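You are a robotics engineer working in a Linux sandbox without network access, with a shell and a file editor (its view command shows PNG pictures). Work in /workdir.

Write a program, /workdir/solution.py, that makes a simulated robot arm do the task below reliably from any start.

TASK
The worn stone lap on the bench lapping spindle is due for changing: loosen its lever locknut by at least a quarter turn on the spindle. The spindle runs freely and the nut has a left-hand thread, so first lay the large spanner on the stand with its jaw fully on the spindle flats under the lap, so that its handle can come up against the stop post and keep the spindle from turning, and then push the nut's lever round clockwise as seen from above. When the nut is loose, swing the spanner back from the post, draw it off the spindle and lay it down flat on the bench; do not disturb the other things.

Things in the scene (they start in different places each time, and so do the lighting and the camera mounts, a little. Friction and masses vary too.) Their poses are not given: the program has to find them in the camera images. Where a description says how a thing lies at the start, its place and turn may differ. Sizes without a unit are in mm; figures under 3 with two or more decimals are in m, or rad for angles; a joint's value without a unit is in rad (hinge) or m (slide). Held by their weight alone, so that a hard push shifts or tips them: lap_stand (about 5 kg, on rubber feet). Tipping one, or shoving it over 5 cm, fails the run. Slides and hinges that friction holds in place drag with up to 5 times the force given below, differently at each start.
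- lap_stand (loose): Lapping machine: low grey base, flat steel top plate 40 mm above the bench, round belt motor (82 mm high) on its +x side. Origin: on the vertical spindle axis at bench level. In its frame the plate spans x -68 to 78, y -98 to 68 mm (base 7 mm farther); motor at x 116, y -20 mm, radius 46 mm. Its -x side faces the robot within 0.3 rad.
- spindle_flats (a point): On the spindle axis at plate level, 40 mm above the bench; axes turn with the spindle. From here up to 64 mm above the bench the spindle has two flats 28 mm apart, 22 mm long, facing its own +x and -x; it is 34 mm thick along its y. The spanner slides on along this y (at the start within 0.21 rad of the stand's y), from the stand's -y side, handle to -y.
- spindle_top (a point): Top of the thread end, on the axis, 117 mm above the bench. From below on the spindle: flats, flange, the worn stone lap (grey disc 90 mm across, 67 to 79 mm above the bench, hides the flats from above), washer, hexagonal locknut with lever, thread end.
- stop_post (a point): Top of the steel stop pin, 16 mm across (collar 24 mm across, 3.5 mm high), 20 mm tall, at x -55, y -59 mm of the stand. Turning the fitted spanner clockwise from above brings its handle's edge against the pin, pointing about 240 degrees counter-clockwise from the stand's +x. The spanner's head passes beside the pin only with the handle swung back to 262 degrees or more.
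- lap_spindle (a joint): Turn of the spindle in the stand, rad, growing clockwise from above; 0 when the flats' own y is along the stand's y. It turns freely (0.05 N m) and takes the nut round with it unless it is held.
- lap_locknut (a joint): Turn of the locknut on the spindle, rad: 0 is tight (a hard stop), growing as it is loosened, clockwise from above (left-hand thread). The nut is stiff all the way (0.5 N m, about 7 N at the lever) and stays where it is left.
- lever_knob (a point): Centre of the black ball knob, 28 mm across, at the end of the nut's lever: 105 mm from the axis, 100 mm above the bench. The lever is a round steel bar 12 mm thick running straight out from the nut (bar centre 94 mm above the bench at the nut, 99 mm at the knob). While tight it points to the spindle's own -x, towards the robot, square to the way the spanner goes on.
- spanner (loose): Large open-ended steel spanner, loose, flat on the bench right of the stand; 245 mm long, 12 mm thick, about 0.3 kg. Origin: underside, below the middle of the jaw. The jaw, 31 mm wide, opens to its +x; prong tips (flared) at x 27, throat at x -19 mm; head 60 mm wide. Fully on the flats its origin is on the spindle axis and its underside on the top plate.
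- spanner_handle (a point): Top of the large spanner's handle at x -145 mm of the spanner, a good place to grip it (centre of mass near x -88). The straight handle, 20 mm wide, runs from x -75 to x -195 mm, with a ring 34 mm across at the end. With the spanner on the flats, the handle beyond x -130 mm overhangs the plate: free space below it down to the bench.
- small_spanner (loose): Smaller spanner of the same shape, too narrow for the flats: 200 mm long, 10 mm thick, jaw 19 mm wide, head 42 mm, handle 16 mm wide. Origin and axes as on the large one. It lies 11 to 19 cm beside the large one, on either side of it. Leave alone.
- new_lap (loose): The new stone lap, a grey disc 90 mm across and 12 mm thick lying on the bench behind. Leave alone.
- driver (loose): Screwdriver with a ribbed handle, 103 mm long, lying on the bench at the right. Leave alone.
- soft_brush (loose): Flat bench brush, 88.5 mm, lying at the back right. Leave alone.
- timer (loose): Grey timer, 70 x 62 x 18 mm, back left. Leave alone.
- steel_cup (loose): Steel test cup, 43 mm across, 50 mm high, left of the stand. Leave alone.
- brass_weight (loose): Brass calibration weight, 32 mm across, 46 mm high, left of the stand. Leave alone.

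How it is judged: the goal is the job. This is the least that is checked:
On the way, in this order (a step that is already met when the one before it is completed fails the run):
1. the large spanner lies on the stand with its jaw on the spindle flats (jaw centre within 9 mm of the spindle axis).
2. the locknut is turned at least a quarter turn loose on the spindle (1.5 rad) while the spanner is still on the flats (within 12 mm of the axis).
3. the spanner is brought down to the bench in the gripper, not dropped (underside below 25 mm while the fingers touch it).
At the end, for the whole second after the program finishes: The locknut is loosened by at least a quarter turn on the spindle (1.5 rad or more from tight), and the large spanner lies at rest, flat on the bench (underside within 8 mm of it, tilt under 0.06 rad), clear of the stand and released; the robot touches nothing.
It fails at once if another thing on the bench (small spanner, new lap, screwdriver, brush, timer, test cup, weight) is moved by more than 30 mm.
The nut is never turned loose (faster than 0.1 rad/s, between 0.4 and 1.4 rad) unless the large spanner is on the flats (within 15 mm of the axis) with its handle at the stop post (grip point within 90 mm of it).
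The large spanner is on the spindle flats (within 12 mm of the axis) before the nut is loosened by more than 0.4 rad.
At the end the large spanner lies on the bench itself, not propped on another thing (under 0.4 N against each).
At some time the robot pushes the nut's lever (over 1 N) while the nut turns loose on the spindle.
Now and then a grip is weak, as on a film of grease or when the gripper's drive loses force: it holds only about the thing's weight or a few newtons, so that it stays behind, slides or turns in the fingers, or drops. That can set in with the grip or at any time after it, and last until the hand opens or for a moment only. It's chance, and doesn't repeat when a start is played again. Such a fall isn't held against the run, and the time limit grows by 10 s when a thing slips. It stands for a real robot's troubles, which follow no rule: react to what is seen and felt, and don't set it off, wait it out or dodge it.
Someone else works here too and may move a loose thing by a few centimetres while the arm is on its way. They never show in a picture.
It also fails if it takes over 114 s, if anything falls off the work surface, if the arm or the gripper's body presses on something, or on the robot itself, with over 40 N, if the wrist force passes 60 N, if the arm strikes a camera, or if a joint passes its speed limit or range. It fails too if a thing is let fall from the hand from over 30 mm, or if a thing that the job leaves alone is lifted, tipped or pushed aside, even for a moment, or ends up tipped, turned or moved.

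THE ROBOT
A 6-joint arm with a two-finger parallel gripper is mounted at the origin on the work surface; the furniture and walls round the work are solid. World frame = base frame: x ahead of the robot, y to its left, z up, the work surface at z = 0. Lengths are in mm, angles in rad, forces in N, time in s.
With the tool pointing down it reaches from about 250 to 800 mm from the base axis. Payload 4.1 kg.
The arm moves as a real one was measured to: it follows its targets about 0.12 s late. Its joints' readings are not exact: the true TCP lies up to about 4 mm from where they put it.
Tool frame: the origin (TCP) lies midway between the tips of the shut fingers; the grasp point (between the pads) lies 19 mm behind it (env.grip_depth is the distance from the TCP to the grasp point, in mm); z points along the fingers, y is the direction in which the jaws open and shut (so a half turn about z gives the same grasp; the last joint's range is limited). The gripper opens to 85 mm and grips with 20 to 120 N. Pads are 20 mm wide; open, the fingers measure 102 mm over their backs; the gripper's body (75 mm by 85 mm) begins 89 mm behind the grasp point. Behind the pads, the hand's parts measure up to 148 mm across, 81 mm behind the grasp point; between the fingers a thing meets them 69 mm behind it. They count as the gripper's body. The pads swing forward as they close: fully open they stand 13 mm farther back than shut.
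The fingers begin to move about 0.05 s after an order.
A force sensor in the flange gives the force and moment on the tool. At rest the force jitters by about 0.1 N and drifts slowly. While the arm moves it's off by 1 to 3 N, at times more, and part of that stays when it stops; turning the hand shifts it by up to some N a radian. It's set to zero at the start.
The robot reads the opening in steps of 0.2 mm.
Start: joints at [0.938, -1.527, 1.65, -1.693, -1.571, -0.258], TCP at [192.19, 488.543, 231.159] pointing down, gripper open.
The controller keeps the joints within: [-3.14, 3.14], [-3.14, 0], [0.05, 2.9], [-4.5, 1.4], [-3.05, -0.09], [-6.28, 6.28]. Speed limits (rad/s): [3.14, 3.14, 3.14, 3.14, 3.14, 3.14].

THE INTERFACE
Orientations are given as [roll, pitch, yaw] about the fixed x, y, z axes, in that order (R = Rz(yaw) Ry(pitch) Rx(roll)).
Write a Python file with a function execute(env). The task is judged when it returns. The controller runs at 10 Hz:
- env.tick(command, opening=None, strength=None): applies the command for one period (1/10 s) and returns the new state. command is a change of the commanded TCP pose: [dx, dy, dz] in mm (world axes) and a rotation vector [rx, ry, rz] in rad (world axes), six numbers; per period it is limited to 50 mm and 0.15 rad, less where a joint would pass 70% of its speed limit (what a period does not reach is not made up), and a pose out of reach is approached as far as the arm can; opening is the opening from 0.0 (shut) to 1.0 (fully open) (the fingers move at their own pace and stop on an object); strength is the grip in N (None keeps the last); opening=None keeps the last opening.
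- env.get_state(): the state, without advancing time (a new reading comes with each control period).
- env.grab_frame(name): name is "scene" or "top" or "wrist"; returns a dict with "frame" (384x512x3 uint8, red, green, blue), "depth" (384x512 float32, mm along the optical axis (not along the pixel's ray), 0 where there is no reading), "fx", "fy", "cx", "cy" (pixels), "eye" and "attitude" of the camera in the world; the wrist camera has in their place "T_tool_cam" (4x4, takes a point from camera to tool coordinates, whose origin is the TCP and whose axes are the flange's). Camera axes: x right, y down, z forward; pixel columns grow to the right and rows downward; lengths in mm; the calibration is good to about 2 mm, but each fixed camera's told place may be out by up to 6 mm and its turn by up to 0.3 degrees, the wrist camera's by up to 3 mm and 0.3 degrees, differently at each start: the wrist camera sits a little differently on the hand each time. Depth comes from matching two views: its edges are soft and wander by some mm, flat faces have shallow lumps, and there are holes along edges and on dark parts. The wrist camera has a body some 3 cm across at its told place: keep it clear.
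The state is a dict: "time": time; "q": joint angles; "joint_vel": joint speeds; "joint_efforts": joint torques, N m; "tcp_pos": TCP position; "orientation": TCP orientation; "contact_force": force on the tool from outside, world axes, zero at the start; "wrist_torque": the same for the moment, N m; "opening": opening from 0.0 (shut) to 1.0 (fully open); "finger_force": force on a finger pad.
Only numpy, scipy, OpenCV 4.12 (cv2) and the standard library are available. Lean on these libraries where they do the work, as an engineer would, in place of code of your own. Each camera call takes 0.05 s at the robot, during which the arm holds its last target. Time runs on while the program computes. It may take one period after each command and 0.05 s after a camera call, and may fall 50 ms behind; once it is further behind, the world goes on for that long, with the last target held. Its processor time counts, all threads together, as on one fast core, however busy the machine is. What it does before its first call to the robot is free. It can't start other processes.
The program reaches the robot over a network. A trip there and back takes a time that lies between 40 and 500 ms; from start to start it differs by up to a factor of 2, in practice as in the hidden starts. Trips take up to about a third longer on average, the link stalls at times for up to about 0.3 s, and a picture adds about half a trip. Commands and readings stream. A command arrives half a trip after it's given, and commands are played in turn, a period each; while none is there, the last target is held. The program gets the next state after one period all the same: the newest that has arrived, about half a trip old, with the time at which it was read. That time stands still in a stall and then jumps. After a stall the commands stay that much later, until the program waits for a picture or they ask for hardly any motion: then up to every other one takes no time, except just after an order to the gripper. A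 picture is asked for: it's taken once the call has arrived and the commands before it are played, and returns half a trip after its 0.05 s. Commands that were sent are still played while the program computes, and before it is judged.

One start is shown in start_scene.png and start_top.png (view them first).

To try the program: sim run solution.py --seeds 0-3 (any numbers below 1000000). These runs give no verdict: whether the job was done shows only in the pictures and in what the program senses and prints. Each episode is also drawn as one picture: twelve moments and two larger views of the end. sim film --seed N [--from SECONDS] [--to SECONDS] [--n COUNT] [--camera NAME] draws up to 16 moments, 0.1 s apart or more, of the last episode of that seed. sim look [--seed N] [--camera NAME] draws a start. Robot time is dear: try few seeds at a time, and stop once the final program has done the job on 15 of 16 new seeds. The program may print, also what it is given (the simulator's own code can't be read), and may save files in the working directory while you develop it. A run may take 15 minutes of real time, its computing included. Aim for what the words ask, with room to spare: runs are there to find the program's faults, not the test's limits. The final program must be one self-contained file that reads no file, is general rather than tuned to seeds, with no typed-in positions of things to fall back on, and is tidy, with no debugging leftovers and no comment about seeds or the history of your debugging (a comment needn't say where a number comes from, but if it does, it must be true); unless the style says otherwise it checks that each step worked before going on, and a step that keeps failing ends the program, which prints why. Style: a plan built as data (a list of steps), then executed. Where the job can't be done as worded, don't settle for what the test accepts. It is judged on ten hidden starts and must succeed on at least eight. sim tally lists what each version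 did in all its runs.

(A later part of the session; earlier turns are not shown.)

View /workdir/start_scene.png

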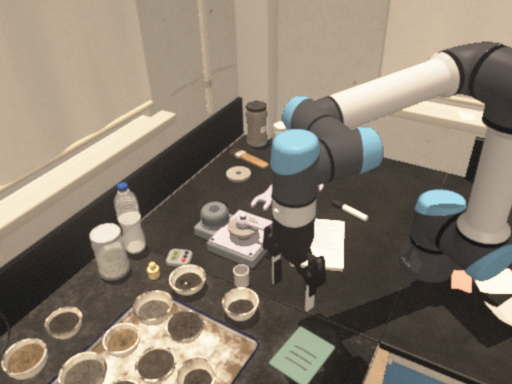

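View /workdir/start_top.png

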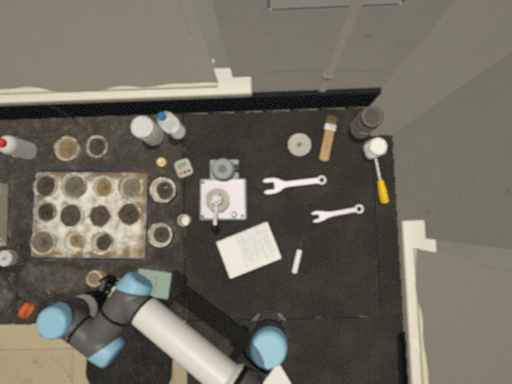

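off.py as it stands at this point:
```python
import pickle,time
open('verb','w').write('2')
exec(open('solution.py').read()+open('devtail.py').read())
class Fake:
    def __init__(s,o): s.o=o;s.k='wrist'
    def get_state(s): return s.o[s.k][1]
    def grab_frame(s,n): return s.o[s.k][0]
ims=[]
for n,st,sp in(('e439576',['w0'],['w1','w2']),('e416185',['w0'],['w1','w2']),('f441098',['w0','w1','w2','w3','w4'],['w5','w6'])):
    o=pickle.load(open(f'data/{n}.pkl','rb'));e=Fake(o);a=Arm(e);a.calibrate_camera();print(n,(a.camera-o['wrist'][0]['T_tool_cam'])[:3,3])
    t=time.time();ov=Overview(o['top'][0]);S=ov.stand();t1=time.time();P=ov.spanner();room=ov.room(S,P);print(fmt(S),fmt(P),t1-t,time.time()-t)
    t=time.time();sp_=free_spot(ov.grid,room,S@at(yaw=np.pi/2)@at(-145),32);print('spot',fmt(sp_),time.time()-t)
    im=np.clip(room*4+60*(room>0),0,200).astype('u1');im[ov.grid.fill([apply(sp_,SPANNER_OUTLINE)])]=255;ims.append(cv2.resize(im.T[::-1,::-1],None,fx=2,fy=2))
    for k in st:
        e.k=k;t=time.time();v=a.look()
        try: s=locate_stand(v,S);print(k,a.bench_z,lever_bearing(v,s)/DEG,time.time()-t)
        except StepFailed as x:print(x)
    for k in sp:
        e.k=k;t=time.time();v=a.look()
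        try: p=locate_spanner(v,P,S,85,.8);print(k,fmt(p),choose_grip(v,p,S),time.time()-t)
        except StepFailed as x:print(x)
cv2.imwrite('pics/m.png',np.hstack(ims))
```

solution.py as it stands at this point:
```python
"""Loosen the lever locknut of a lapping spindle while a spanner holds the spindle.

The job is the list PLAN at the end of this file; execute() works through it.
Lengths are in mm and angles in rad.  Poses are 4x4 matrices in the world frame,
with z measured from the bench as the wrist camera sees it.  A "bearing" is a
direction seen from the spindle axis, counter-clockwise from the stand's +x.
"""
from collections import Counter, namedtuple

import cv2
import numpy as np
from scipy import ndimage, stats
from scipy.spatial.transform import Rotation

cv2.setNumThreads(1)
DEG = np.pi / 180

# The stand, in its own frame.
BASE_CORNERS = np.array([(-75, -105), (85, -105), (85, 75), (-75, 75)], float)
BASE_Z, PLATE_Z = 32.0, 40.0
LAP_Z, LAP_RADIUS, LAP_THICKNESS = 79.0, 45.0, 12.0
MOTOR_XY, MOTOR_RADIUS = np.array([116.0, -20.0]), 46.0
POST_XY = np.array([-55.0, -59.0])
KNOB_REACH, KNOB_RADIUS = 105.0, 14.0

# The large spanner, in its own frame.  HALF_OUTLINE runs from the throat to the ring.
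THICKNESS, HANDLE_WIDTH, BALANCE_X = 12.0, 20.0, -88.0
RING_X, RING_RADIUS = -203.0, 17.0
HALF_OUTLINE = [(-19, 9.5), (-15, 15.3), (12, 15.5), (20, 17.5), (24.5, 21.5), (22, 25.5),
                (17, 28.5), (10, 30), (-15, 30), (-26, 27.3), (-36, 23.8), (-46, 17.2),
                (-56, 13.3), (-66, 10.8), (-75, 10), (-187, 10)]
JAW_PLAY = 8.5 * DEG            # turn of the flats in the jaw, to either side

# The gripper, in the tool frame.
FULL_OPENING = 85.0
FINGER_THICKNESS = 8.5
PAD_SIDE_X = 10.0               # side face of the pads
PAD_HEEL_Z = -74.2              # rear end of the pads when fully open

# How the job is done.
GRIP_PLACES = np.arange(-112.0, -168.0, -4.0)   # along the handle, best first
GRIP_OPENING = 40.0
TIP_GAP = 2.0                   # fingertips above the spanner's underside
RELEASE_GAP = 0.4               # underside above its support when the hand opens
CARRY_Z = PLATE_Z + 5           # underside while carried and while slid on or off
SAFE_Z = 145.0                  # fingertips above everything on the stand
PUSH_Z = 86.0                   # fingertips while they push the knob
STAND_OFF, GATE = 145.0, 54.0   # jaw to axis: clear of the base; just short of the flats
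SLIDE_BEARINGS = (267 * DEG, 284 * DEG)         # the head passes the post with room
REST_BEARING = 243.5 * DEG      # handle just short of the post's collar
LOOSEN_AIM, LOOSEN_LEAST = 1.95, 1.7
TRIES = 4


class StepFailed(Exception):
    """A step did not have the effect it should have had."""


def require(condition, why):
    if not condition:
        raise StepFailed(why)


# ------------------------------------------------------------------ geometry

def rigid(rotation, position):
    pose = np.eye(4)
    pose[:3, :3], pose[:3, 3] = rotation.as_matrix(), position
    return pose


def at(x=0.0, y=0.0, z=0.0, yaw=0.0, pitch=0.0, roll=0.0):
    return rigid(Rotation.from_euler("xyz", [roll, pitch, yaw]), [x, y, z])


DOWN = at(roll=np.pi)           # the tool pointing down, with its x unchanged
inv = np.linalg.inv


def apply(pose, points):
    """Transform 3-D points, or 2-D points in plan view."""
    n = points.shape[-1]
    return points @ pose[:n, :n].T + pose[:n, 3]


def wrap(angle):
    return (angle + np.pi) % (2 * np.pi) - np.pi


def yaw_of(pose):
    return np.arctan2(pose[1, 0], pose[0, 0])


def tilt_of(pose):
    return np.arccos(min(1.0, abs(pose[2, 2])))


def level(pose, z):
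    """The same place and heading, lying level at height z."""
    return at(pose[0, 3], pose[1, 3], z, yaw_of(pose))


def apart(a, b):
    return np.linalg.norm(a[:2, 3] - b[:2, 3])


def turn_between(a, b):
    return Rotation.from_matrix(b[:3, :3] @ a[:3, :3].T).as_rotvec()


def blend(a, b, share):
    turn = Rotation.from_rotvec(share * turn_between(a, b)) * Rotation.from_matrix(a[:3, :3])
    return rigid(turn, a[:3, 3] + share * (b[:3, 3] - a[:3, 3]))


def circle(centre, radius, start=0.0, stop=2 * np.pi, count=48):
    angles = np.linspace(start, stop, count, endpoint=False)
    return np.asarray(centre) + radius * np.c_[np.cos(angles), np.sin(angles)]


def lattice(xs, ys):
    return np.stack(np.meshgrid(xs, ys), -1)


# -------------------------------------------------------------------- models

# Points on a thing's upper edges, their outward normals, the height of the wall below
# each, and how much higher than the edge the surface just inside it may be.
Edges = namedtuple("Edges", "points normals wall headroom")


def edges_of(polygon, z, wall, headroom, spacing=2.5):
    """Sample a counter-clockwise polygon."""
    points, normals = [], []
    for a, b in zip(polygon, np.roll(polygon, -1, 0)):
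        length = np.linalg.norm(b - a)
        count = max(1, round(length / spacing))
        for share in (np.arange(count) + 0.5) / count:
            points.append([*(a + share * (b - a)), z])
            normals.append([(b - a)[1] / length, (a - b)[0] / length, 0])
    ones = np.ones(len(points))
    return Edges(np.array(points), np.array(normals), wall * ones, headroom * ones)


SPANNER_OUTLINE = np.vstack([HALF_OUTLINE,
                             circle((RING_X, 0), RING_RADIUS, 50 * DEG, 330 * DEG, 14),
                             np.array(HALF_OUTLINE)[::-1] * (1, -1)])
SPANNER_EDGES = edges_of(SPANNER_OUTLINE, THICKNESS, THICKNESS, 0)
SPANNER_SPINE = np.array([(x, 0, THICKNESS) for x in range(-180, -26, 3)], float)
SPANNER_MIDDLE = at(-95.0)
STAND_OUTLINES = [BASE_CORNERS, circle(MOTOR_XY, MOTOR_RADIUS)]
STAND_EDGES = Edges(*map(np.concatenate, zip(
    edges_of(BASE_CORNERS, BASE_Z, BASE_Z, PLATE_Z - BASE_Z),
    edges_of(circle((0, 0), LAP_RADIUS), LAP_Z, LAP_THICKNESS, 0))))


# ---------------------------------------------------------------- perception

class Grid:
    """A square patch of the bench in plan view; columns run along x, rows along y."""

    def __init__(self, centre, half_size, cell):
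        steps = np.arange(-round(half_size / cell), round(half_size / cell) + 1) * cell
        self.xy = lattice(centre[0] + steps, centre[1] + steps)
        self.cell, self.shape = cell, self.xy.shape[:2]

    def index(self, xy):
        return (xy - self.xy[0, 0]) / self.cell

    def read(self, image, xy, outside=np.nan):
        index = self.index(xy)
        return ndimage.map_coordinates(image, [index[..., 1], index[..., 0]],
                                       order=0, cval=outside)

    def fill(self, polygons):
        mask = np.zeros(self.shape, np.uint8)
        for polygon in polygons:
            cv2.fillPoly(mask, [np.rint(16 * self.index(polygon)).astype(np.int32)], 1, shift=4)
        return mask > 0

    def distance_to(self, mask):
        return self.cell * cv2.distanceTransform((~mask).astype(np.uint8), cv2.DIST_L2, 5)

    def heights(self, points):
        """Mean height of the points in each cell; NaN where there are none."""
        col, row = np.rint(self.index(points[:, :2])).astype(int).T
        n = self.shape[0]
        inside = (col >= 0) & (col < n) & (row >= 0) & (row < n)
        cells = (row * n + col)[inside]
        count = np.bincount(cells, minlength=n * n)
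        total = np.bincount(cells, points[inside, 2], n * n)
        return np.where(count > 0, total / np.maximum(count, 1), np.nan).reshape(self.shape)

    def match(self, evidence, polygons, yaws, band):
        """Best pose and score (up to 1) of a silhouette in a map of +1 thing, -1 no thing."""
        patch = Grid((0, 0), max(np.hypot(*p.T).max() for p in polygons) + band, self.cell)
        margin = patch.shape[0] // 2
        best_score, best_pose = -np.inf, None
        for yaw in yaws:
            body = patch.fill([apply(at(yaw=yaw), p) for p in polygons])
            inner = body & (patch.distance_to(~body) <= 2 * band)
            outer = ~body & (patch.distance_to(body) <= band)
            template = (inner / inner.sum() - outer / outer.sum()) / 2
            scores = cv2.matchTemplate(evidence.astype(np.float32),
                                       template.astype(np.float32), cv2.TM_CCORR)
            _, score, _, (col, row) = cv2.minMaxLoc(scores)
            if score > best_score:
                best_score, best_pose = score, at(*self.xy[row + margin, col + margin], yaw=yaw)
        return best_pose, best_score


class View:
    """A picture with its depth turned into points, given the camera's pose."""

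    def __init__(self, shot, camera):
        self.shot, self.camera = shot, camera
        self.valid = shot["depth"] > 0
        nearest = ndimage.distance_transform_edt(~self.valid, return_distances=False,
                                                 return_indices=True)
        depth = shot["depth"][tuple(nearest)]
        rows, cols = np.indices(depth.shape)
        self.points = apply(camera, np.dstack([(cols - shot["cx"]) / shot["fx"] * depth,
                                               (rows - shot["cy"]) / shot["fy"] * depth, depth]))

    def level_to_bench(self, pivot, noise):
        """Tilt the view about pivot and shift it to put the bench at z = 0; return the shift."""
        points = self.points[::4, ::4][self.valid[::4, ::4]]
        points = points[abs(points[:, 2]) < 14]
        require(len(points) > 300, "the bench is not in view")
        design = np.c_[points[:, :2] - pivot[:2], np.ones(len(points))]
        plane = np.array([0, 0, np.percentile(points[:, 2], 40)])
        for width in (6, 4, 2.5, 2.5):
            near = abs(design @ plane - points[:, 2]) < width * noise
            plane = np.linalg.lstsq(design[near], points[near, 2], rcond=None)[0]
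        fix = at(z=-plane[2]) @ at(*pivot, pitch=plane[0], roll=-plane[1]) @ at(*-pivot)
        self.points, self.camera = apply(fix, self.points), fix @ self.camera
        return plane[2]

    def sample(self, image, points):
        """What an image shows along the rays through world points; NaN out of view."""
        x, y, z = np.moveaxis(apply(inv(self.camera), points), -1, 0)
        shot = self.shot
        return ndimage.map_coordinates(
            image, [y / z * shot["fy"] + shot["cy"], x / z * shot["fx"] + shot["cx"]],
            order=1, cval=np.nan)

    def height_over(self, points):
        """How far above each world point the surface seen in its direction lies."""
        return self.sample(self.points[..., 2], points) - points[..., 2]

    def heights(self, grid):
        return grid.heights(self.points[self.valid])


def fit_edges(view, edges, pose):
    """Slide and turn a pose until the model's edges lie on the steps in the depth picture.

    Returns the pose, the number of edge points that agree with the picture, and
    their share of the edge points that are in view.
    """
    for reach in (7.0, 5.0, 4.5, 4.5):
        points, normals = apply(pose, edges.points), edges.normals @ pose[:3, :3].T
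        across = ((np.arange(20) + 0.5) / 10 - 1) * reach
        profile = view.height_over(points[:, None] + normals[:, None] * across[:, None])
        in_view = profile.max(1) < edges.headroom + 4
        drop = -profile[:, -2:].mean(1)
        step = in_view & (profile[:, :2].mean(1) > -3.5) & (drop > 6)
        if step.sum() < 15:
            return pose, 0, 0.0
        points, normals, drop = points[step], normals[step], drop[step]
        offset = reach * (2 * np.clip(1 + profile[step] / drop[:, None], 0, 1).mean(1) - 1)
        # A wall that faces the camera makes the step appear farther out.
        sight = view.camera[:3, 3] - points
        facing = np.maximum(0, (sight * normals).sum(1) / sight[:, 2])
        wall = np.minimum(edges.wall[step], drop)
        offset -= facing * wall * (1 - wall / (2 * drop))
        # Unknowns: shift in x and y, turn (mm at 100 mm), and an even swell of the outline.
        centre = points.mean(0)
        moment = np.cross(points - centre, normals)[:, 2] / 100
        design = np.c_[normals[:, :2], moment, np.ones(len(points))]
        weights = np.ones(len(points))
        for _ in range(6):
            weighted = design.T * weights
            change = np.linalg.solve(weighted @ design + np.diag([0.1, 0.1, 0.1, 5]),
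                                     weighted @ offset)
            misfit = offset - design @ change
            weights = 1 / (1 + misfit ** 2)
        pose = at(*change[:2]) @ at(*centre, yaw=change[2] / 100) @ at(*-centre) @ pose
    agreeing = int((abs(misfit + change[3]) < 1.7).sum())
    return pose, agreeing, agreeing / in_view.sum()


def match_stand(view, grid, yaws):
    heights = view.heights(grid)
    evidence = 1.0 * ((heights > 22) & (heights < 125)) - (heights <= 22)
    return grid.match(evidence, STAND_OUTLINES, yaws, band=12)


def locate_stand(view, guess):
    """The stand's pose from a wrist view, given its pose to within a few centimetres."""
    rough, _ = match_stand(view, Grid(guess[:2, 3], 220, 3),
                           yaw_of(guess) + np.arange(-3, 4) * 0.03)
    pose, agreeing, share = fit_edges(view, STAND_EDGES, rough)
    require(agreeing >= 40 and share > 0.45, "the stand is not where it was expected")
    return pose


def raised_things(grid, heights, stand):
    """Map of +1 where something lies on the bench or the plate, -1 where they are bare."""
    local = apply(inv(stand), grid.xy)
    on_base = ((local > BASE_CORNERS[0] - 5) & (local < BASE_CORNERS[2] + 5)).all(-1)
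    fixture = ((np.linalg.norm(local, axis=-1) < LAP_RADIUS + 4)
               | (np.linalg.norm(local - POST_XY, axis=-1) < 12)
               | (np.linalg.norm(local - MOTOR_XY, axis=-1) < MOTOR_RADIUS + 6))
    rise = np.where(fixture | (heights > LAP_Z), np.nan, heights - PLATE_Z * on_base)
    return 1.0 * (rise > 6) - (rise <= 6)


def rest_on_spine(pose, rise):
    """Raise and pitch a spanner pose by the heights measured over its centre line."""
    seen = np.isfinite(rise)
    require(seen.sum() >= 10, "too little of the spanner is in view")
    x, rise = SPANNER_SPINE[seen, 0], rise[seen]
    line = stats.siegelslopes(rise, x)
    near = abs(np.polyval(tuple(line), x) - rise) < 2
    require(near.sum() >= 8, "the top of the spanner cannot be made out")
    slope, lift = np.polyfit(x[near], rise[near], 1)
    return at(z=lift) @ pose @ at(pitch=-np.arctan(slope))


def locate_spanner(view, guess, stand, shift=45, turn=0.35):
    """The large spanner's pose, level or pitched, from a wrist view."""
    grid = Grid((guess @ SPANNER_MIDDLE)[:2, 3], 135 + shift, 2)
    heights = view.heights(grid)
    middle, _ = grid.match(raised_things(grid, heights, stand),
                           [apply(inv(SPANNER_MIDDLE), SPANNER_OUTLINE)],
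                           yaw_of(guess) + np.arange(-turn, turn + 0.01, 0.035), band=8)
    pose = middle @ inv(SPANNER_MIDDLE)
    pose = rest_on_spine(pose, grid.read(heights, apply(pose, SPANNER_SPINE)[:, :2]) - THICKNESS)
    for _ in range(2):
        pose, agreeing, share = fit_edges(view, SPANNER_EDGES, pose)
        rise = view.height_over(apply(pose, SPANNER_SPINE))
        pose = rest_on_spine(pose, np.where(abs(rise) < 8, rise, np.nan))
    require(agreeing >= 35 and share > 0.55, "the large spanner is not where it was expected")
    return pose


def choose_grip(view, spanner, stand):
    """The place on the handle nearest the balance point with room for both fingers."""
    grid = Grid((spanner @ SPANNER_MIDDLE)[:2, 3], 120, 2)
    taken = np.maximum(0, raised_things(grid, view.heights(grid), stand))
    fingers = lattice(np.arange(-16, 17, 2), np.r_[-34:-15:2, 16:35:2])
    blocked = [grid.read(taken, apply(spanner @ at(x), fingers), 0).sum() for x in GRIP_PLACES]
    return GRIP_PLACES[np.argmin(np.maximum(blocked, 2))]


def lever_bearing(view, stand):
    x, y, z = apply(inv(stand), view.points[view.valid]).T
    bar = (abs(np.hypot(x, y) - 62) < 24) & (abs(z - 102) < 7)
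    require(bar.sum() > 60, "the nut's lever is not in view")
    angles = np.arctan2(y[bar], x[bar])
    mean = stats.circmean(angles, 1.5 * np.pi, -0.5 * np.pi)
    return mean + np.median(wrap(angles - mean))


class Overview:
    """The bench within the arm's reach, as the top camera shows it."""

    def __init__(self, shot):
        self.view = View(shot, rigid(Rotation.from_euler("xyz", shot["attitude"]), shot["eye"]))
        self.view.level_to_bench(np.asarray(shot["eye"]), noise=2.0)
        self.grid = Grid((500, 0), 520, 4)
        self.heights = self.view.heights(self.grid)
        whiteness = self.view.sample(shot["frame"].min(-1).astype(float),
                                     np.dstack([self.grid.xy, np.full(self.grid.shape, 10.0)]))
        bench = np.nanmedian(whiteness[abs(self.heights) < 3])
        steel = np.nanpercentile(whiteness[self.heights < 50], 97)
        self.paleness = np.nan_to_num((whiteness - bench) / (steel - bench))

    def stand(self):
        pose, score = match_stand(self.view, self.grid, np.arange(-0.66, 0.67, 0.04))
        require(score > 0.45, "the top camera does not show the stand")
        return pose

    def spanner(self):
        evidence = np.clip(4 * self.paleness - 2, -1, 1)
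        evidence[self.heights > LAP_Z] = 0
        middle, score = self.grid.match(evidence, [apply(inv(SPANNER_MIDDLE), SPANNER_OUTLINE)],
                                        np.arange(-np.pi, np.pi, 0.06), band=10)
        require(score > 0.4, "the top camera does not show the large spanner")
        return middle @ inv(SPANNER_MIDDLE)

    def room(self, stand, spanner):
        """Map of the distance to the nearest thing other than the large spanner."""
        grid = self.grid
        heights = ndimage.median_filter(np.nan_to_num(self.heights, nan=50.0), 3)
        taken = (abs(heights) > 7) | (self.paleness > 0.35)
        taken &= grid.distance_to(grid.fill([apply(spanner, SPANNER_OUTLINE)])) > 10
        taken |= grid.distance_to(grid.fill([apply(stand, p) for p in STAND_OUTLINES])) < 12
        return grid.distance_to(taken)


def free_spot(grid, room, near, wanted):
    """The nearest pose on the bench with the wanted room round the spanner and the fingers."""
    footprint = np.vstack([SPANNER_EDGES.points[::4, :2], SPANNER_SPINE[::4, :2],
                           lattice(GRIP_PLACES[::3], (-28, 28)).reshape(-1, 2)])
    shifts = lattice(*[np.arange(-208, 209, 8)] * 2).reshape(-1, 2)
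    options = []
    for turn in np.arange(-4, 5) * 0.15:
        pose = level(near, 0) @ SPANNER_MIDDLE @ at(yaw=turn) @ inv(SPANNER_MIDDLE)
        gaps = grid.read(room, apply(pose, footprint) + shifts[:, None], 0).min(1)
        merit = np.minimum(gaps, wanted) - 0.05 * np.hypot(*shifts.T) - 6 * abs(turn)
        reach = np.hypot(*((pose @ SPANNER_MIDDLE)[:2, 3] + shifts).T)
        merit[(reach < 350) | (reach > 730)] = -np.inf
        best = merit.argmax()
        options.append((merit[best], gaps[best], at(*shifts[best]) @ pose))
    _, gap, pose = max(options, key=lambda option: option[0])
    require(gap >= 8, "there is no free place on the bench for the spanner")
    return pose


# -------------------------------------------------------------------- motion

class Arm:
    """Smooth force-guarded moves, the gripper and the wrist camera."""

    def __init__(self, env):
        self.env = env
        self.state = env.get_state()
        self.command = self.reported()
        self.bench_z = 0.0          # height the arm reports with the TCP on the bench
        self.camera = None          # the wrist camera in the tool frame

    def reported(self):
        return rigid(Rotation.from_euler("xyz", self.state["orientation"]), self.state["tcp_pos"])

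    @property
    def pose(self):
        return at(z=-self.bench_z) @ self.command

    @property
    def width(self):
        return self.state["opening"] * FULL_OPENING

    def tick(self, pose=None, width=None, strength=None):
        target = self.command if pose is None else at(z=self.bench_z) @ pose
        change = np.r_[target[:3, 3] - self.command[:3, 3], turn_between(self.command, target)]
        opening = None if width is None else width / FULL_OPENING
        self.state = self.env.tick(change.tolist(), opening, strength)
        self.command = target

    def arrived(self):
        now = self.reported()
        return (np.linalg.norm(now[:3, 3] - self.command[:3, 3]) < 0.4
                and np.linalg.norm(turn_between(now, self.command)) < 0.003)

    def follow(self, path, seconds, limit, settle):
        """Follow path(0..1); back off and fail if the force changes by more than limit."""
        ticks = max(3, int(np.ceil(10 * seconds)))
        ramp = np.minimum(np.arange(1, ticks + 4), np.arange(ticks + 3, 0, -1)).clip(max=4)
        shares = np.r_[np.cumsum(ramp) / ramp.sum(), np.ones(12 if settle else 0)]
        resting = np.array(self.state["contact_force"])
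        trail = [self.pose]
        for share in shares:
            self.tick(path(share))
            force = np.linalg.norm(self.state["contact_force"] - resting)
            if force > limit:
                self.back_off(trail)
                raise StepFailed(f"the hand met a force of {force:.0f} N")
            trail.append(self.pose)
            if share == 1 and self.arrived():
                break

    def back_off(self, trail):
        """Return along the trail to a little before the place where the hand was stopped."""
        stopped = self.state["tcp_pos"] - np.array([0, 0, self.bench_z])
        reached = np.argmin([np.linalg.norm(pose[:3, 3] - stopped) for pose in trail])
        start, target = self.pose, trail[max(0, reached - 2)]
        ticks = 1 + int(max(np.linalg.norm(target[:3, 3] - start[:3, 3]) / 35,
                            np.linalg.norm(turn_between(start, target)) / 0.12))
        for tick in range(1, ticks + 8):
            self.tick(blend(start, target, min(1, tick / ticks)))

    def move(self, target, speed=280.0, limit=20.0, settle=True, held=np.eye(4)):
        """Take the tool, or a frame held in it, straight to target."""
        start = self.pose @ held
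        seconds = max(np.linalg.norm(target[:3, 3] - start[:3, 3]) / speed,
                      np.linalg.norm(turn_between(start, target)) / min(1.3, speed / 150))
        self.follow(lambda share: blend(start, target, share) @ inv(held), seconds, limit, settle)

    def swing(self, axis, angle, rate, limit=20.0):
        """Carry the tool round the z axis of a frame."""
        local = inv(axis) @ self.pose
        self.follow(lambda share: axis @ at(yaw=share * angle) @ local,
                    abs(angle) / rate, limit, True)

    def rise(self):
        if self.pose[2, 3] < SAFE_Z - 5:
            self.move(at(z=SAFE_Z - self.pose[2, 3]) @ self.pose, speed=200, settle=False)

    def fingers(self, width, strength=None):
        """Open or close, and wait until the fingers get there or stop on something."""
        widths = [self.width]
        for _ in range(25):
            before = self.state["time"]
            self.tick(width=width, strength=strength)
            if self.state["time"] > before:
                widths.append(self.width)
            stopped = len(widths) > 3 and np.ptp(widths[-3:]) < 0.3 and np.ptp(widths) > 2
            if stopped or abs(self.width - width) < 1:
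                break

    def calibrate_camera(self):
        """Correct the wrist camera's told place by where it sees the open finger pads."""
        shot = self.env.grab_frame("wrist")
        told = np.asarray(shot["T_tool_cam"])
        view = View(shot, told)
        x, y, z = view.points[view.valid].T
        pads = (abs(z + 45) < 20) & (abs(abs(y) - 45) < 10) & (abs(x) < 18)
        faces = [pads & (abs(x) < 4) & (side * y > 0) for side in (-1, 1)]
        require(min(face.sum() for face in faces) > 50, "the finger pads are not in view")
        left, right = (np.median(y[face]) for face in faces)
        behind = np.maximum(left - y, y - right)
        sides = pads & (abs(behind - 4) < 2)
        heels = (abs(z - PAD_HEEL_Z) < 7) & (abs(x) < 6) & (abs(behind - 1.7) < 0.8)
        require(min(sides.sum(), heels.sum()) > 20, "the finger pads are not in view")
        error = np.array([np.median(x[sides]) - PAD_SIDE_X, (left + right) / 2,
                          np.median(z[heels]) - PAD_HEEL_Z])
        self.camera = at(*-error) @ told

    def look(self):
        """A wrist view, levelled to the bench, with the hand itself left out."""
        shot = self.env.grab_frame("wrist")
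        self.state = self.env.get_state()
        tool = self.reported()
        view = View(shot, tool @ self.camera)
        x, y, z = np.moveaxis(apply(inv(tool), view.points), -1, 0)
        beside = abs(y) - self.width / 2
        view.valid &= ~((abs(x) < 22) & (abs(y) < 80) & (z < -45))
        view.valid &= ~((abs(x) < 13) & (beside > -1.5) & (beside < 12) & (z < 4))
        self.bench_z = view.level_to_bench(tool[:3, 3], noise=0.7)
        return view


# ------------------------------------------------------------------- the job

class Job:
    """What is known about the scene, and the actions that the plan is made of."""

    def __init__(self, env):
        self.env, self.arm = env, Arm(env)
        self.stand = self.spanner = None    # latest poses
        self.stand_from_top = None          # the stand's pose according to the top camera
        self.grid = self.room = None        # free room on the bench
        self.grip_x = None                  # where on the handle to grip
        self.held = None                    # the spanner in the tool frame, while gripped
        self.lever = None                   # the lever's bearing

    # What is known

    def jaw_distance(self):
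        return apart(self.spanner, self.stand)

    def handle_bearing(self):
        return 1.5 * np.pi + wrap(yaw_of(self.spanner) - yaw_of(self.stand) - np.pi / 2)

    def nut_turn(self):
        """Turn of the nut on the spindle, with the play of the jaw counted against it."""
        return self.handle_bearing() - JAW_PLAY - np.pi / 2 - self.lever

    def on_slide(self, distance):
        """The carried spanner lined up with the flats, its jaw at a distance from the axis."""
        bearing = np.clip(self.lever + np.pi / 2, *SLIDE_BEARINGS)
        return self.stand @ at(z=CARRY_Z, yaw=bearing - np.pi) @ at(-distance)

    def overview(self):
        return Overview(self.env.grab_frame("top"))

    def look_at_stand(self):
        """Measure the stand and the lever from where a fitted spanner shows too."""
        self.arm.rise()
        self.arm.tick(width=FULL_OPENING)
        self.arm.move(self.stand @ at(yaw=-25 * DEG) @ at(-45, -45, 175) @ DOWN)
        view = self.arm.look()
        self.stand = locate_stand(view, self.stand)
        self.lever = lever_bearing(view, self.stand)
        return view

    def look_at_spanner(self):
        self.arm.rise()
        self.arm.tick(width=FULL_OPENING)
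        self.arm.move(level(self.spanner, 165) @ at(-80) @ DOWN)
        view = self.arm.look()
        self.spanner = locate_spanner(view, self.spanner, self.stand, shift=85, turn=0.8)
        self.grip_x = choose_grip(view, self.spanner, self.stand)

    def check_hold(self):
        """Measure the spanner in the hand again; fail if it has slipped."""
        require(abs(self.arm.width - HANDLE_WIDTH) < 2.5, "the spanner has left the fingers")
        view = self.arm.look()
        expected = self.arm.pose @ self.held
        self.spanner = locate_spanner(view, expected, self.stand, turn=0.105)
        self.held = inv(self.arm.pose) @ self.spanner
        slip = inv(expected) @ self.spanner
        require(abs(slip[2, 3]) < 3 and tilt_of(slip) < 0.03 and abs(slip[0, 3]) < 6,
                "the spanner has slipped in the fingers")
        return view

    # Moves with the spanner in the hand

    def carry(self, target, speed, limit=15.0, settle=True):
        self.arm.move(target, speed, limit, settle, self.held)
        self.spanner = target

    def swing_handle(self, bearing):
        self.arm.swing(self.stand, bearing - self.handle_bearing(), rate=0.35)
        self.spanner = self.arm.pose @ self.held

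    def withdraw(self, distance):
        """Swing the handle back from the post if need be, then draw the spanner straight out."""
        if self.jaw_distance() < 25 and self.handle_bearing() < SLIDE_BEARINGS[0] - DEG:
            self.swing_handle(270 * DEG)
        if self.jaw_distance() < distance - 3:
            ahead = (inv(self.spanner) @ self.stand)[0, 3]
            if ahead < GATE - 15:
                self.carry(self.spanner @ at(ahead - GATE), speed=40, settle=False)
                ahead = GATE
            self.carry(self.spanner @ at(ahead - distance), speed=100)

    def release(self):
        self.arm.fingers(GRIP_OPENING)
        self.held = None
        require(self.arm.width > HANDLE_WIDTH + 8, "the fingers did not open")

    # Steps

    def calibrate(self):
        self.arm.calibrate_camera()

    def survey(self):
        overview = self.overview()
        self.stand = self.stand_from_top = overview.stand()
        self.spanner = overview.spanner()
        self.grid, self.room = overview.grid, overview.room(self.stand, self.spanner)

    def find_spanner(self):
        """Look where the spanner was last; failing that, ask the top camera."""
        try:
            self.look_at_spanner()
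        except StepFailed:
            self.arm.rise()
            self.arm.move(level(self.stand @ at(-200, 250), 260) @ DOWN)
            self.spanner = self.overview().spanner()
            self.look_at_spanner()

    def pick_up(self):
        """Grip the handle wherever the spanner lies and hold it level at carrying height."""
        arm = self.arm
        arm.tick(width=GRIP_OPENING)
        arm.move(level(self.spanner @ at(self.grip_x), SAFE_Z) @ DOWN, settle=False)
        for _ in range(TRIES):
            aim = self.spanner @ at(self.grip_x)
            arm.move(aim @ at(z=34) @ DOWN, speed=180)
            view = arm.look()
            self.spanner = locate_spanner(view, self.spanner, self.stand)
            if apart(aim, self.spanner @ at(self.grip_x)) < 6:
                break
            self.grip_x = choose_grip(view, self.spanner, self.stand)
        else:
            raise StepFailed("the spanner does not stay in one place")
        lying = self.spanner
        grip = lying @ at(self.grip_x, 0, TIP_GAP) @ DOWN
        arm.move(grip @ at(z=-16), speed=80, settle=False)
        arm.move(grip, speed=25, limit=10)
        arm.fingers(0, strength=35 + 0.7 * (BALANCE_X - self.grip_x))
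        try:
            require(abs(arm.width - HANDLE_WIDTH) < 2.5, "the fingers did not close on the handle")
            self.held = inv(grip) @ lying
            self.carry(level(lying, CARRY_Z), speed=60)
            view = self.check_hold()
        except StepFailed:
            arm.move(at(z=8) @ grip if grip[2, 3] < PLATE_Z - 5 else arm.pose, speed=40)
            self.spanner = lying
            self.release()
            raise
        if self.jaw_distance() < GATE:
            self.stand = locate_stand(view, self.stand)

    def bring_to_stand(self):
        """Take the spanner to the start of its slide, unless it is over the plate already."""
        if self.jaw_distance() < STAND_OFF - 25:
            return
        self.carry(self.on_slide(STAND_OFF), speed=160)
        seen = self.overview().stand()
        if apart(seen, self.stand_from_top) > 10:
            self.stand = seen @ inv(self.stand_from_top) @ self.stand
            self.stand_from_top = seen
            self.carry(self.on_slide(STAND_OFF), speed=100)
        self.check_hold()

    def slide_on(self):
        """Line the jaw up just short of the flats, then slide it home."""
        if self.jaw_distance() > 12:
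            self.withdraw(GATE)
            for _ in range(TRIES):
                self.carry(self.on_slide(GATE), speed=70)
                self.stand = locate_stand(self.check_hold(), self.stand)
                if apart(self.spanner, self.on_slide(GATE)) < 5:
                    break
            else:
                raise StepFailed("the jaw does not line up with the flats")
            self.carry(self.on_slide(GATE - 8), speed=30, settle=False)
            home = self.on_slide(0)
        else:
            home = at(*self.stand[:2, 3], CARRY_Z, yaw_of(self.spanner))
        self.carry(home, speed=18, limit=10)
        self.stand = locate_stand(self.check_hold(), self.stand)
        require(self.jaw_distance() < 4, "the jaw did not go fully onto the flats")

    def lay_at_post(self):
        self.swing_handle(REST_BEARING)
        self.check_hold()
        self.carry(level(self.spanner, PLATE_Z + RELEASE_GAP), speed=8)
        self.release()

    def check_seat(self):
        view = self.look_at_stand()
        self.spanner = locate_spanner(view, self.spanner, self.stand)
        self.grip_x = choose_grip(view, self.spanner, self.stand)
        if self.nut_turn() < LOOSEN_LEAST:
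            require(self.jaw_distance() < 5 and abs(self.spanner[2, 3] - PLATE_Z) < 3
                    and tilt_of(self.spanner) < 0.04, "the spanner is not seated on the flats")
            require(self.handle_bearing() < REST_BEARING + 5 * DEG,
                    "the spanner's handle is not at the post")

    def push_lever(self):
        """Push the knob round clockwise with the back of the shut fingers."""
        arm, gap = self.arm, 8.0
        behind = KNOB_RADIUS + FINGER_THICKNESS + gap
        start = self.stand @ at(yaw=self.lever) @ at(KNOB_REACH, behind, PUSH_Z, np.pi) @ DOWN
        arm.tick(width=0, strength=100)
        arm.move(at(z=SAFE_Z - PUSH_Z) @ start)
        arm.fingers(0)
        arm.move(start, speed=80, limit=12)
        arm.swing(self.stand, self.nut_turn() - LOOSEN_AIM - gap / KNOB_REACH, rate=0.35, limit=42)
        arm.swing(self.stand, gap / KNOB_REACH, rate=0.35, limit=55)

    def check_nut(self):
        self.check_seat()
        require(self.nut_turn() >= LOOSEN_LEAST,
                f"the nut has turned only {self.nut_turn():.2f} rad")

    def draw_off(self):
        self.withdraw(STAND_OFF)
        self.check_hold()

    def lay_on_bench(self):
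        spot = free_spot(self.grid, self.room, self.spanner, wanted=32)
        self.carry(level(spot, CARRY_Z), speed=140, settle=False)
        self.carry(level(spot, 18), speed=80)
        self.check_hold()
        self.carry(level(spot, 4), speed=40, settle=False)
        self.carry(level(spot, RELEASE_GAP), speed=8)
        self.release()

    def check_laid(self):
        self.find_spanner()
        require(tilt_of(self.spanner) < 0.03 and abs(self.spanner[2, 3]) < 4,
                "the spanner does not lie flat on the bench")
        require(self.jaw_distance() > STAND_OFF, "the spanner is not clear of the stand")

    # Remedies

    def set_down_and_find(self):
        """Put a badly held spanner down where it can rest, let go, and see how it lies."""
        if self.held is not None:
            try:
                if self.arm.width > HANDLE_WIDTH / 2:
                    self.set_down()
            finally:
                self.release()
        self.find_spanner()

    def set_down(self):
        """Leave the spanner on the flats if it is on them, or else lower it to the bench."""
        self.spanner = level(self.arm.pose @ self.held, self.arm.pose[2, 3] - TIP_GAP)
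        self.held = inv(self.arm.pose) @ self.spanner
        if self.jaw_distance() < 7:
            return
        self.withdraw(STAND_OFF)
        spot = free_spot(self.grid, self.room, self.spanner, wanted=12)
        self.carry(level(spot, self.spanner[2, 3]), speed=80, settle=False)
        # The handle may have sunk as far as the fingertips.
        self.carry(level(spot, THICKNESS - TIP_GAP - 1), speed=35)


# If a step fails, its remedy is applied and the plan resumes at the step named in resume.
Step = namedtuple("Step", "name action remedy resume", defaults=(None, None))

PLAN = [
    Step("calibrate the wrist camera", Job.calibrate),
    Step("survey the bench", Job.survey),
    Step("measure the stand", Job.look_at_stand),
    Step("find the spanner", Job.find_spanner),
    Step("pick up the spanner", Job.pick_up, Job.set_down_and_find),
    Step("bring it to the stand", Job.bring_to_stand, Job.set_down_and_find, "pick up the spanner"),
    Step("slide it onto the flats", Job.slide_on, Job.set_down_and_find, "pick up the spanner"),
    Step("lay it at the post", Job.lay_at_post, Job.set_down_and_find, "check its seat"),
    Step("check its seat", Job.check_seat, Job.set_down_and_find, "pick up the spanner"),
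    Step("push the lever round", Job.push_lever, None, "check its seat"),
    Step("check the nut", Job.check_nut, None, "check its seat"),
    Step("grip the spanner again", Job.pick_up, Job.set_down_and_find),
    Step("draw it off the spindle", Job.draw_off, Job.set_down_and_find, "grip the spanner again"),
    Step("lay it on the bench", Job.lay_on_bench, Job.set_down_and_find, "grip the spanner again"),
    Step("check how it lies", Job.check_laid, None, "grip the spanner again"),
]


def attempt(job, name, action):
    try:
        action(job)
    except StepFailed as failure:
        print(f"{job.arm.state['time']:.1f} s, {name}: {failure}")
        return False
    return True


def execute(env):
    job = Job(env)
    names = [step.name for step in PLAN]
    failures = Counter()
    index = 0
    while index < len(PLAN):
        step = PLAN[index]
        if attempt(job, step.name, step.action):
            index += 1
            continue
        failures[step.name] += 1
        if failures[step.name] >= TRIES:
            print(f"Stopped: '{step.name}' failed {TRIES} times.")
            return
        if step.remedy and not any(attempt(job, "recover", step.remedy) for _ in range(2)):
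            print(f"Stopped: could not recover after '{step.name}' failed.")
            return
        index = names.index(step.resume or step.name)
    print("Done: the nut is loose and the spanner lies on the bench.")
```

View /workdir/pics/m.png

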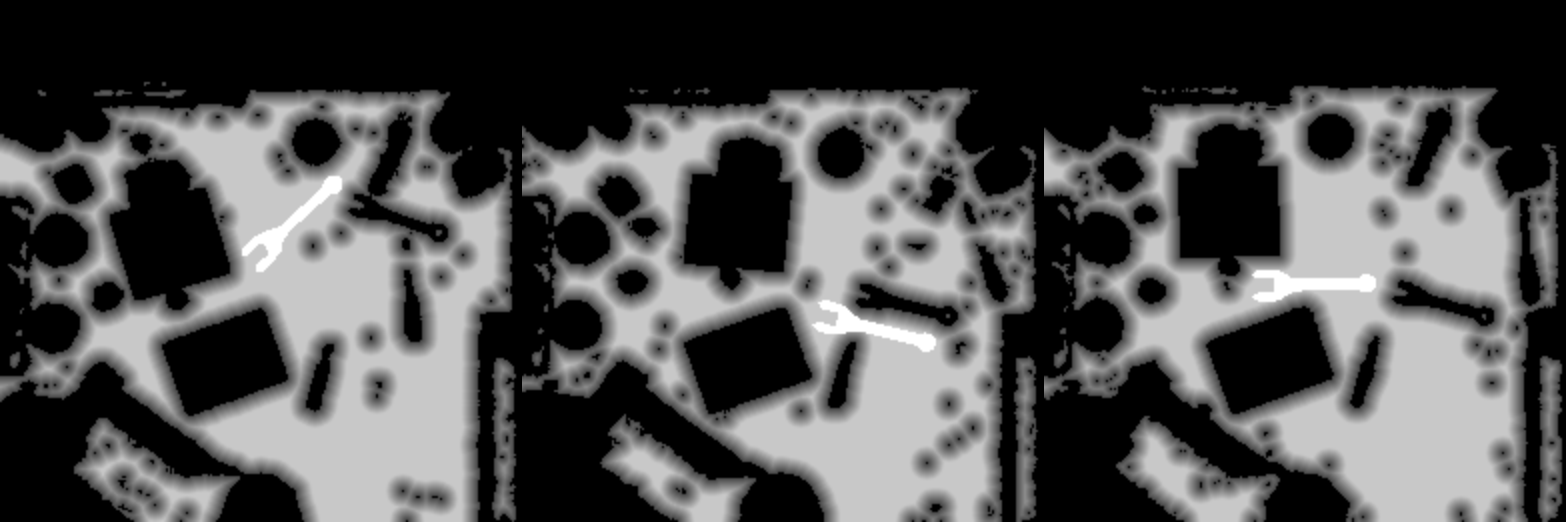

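```bash
cd /workdir; python3 - <<'E'
s=open('solution.py').read()
def rep(a,b):
    global s
    assert s.count(a)==1,a
    s=s.replace(a,b)
a=s.index('        whiteness = self.view.sample(');b=s.index('    def stand(self):')
s=s[:a]+'''
    def brightness(self, image):
        """Plan view of a grey image, scaled to 0 on the bench and 1 on the palest things."""
        grey = self.view.sample(image.astype(float),
                                np.dstack([self.grid.xy, np.full(self.grid.shape, 10.0)]))
        bench = np.nanmedian(grey[abs(self.heights) < 3])
        palest = np.nanpercentile(grey[abs(self.heights) < 50], 97)
        return np.nan_to_num((grey - bench) / (palest - bench))

'''+s[b:]
rep('np.clip(4 * self.paleness - 2, -1, 1)','np.clip(4 * self.brightness(self.view.shot["frame"].min(-1)) - 2, -1, 1)')
a=s.index('    def room(self');b=s.index('# -------------------------------------------------------------------- motion')
s=s[:a]+'''    def clutter(self, spanner, before=True):
        """Map of everything but the large spanner; what the arm hides stays as before."""
        grid = self.grid
        heights = ndimage.median_filter(np.nan_to_num(self.heights), 3)
        certain = (abs(heights) > 12) | (self.brightness(self.view.shot["frame"].max(-1)) > 0.35)
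        taken = ndimage.binary_propagation(certain, mask=certain | (heights > 6))
        taken &= grid.distance_to(grid.fill([apply(spanner, SPANNER_OUTLINE)])) > 10
        hidden = self.view.height_over(np.dstack([grid.xy, np.zeros(grid.shape)])) > 60
        return np.where(grid.distance_to(hidden) < 10, before, taken)


def free_spot(clutter, stand, near, wanted):
    """The nearest pose beside the stand with the wanted room round spanner and fingers."""
    grid = Overview.grid
    room = grid.distance_to(clutter)
    footprint = np.vstack([SPANNER_EDGES.points[::4, :2], SPANNER_SPINE[::4, :2],
                           lattice(GRIP_PLACES[::3], (-24, 24)).reshape(-1, 2)])
    shifts = lattice(*[np.arange(-240, 241, 8)] * 2).reshape(-1, 2)
    options = []
    for turn in np.arange(-3, 4) * 0.17:
        pose = level(near, 0) @ SPANNER_MIDDLE @ at(yaw=turn) @ inv(SPANNER_MIDDLE)
        gaps = grid.read(room, apply(pose, footprint) + shifts[:, None], 0).min(1)
        front = apply(inv(stand) @ pose, footprint)[:, 1].max() + shifts @ stand[:2, 1]
        gaps = np.minimum(gaps, BASE_CORNERS[0, 1] - front - wanted / 2)
        merit = np.minimum(gaps, wanted) - 0.05 * np.hypot(*shifts.T) - 6 * abs(turn)
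        reach = np.hypot(*((pose @ SPANNER_MIDDLE)[:2, 3] + shifts).T)
        merit[(reach < 350) | (reach > 730)] = -np.inf
        best = merit.argmax()
        options.append((merit[best], gaps[best], at(*shifts[best]) @ pose))
    _, gap, pose = max(options, key=lambda option: option[0])
    require(gap >= 8, "there is no free place on the bench for the spanner")
    return pose


'''+s[b:]
rep('''shows it."""

''','''shows it."""

    grid = Grid((500, 0), 520, 4)

''')
rep('        self.grid = Grid((500, 0), 520, 4)\n','')
rep('self.grid = self.room = None        # free room on the bench','self.clutter = None                 # map of the other things on the bench')
rep('''self.grid, self.room = overview.grid, overview.room(self.stand, self.spanner)
''','''self.clutter = overview.clutter(self.spanner)

    def survey_again(self):
        self.clutter = self.overview().clutter(self.spanner, self.clutter)
''')
s=s.replace('free_spot(self.grid, self.room,','free_spot(self.clutter, self.stand,')
rep('''    Step("check the nut"''','''    Step("survey the bench again", Job.survey_again),
    Step("check the nut"''')
open('solution.py','w').write(s)
o=open('off.py').read().replace('room=ov.room(S,P)','cl=ov.clutter(P);room=ov.grid.distance_to(cl)').replace('free_spot(ov.grid,room,','free_spot(cl,S,')
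open('off.py','w').write(o)
E
python3 off.py | grep spot; cat > go.sh <<'E'
echo $2 > verb; cat solution.py devtail.py $3 > dev.py; sim run dev.py --seeds $1
E
sh go.sh 0 2
```

View /workdir/pics/m.png

```text
spot (478.9,-6.5,0.0 y107.2 p0.0) 0.10049772262573242
spot (586.5,-80.9,0.0 y55.0 p0.0) 0.10962152481079102
spot (594.9,-9.0,0.0 y91.1 p0.0) 0.11585450172424316
seed 0: ran (44.88 s, 1.07 s of it while the program computed)
  peaks (forces smoothed over 0.04 s; joint_speed as a share of its limit): {'wrist_N': 6.48, 'joint_speed': 0.52}
  printed:
      0.0 calibrate the wr ok F0 stNone spNone 
      0.0 survey the bench ok F0 st(580.0,184.0,0.0 y-12.6 p-0.0) sp(668.8,-145.4,0.0 y84.7 p0.0) 
          fit stand (574.0,187.0,0.0 y-17.8 p-0.0) -> (576.8,184.3,0.0 y-15.8 p0.0) 271 0.92
      3.4 measure the stan ok F10 st(576.8,184.3,0.0 y-15.8 p0.0) sp(668.8,-145.4,0.0 y84.7 p0.0) jaw 342.3 hb 280.5 lev 173.4 nut 0.15 gNone bz 2.2
          fit span (663.0,-145.1,-0.3 y87.0 p-0.1) -> (663.3,-144.9,-0.3 y86.3 p-0.1) 234 0.93
          fit span (663.3,-144.9,0.0 y86.3 p0.0) -> (663.3,-144.9,0.0 y86.4 p0.0) 234 0.93
      6.3 find the spanner ok F11 st(576.8,184.3,0.0 y-15.8 p0.0) sp(663.3,-144.9,0.0 y86.4 p-0.0) jaw 340.4 hb 282.1 lev 173.4 nut 0.18 g-124.0 bz 2.8
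          fit span (663.3,-146.9,-0.1 y86.4 p-0.1) -> (663.8,-145.0,-0.1 y86.3 p-0.1) 180 0.92
          fit span (663.8,-145.0,-0.3 y86.3 p-0.1) -> (663.9,-145.0,-0.3 y86.3 p-0.1) 180 0.92
    13.5 s, pick up the spanner: the fingers did not close on the handle
     13.5 pick up the span FAIL F5 st(576.8,184.3,0.0 y-15.8 p0.0) sp(663.9,-145.0,-0.3 y86.3 p-0.1) jaw 340.6 hb 282.1 lev 173.4 nut 0.18 g-124.0 bz 2.9
          fit span (663.4,-144.9,0.1 y86.6 p0.0) -> (662.6,-144.6,0.1 y86.3 p0.0) 236 0.94
          fit span (662.6,-144.6,0.2 y86.3 p0.1) -> (662.6,-144.7,0.2 y86.3 p0.1) 236 0.94
     15.9 recover          ok F2 st(576.8,184.3,0.0 y-15.8 p0.0) sp(662.6,-144.7,0.2 y86.3 p0.1) jaw 340.0 hb 282.1 lev 173.4 nut 0.18 g-124.0 bz 2.8
          fit span (662.6,-148.7,0.1 y86.3 p0.0) -> (663.1,-145.1,0.1 y86.4 p0.0) 181 0.92
          fit span (663.1,-145.1,0.1 y86.4 p0.0) -> (663.1,-145.1,0.1 y86.4 p0.0) 181 0.92
    23.2 s, pick up the spanner: the fingers did not close on the handle
     23.2 pick up the span FAIL F6 st(576.8,184.3,0.0 y-15.8 p0.0) sp(663.1,-145.1,0.1 y86.4 p0.0) jaw 340.6 hb 282.2 lev 173.4 nut 0.18 g-124.0 bz 2.9
          fit span (660.6,-145.1,-0.0 y86.7 p-0.0) -> (661.6,-144.6,-0.0 y86.5 p-0.0) 231 0.92
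          fit span (661.6,-144.6,-0.2 y86.5 p-0.1) -> (661.6,-144.6,-0.2 y86.5 p-0.1) 231 0.92
     25.8 recover          ok F3 st(576.8,184.3,0.0 y-15.8 p0.0) sp(661.6,-144.6,-0.2 y86.5 p-0.1) jaw 339.7 hb 282.3 lev 173.4 nut 0.18 g-124.0 bz 2.8
          fit span (661.6,-148.6,0.1 y86.5 p0.0) -> (662.1,-144.9,0.1 y86.5 p0.0) 181 0.92
          fit span (662.1,-144.9,0.1 y86.5 p0.0) -> (662.1,-144.9,0.1 y86.5 p0.0) 181 0.92
    33.4 s, pick up the spanner: the fingers did not close on the handle
     33.4 pick up the span FAIL F5 st(576.8,184.3,0.0 y-15.8 p0.0) sp(662.1,-144.9,0.1 y86.5 p0.0) jaw 340.1 hb 282.3 lev 173.4 nut 0.18 g-124.0 bz 2.9
          fit span (661.7,-144.9,0.0 y86.8 p-0.0) -> (660.8,-144.8,0.0 y86.6 p-0.0) 236 0.94
          fit span (660.8,-144.8,-0.0 y86.6 p-0.0) -> (660.8,-144.8,-0.0 y86.6 p-0.0) 236 0.94
     35.8 recover          ok F2 st(576.8,184.3,0.0 y-15.8 p0.0) sp(660.8,-144.8,-0.1 y86.6 p-0.0) jaw 339.7 hb 282.4 lev 173.4 nut 0.18 g-124.0 bz 2.7
          fit span (660.8,-148.8,0.1 y86.6 p0.0) -> (661.3,-145.0,0.1 y86.6 p0.0) 180 0.92
          fit span (661.3,-145.0,0.4 y86.6 p0.2) -> (661.3,-145.0,0.4 y86.6 p0.2) 183 0.92
    43.2 s, pick up the spanner: the fingers did not close on the handle
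     43.2 pick up the span FAIL F10 st(576.8,184.3,0.0 y-15.8 p0.0) sp(661.3,-145.0,0.3 y86.6 p0.1) jaw 340.0 hb 282.4 lev 173.4 nut 0.18 g-124.0 bz 2.9
    Stopped: 'pick up the spanner' failed 4 times.
    data/r439800.pkl minfit stand [271, np.float64(0.92)] span [180, np.float64(0.92)]
seed 0 drawn, picture: /workdir/pics/film_4_0.png
1 run
```

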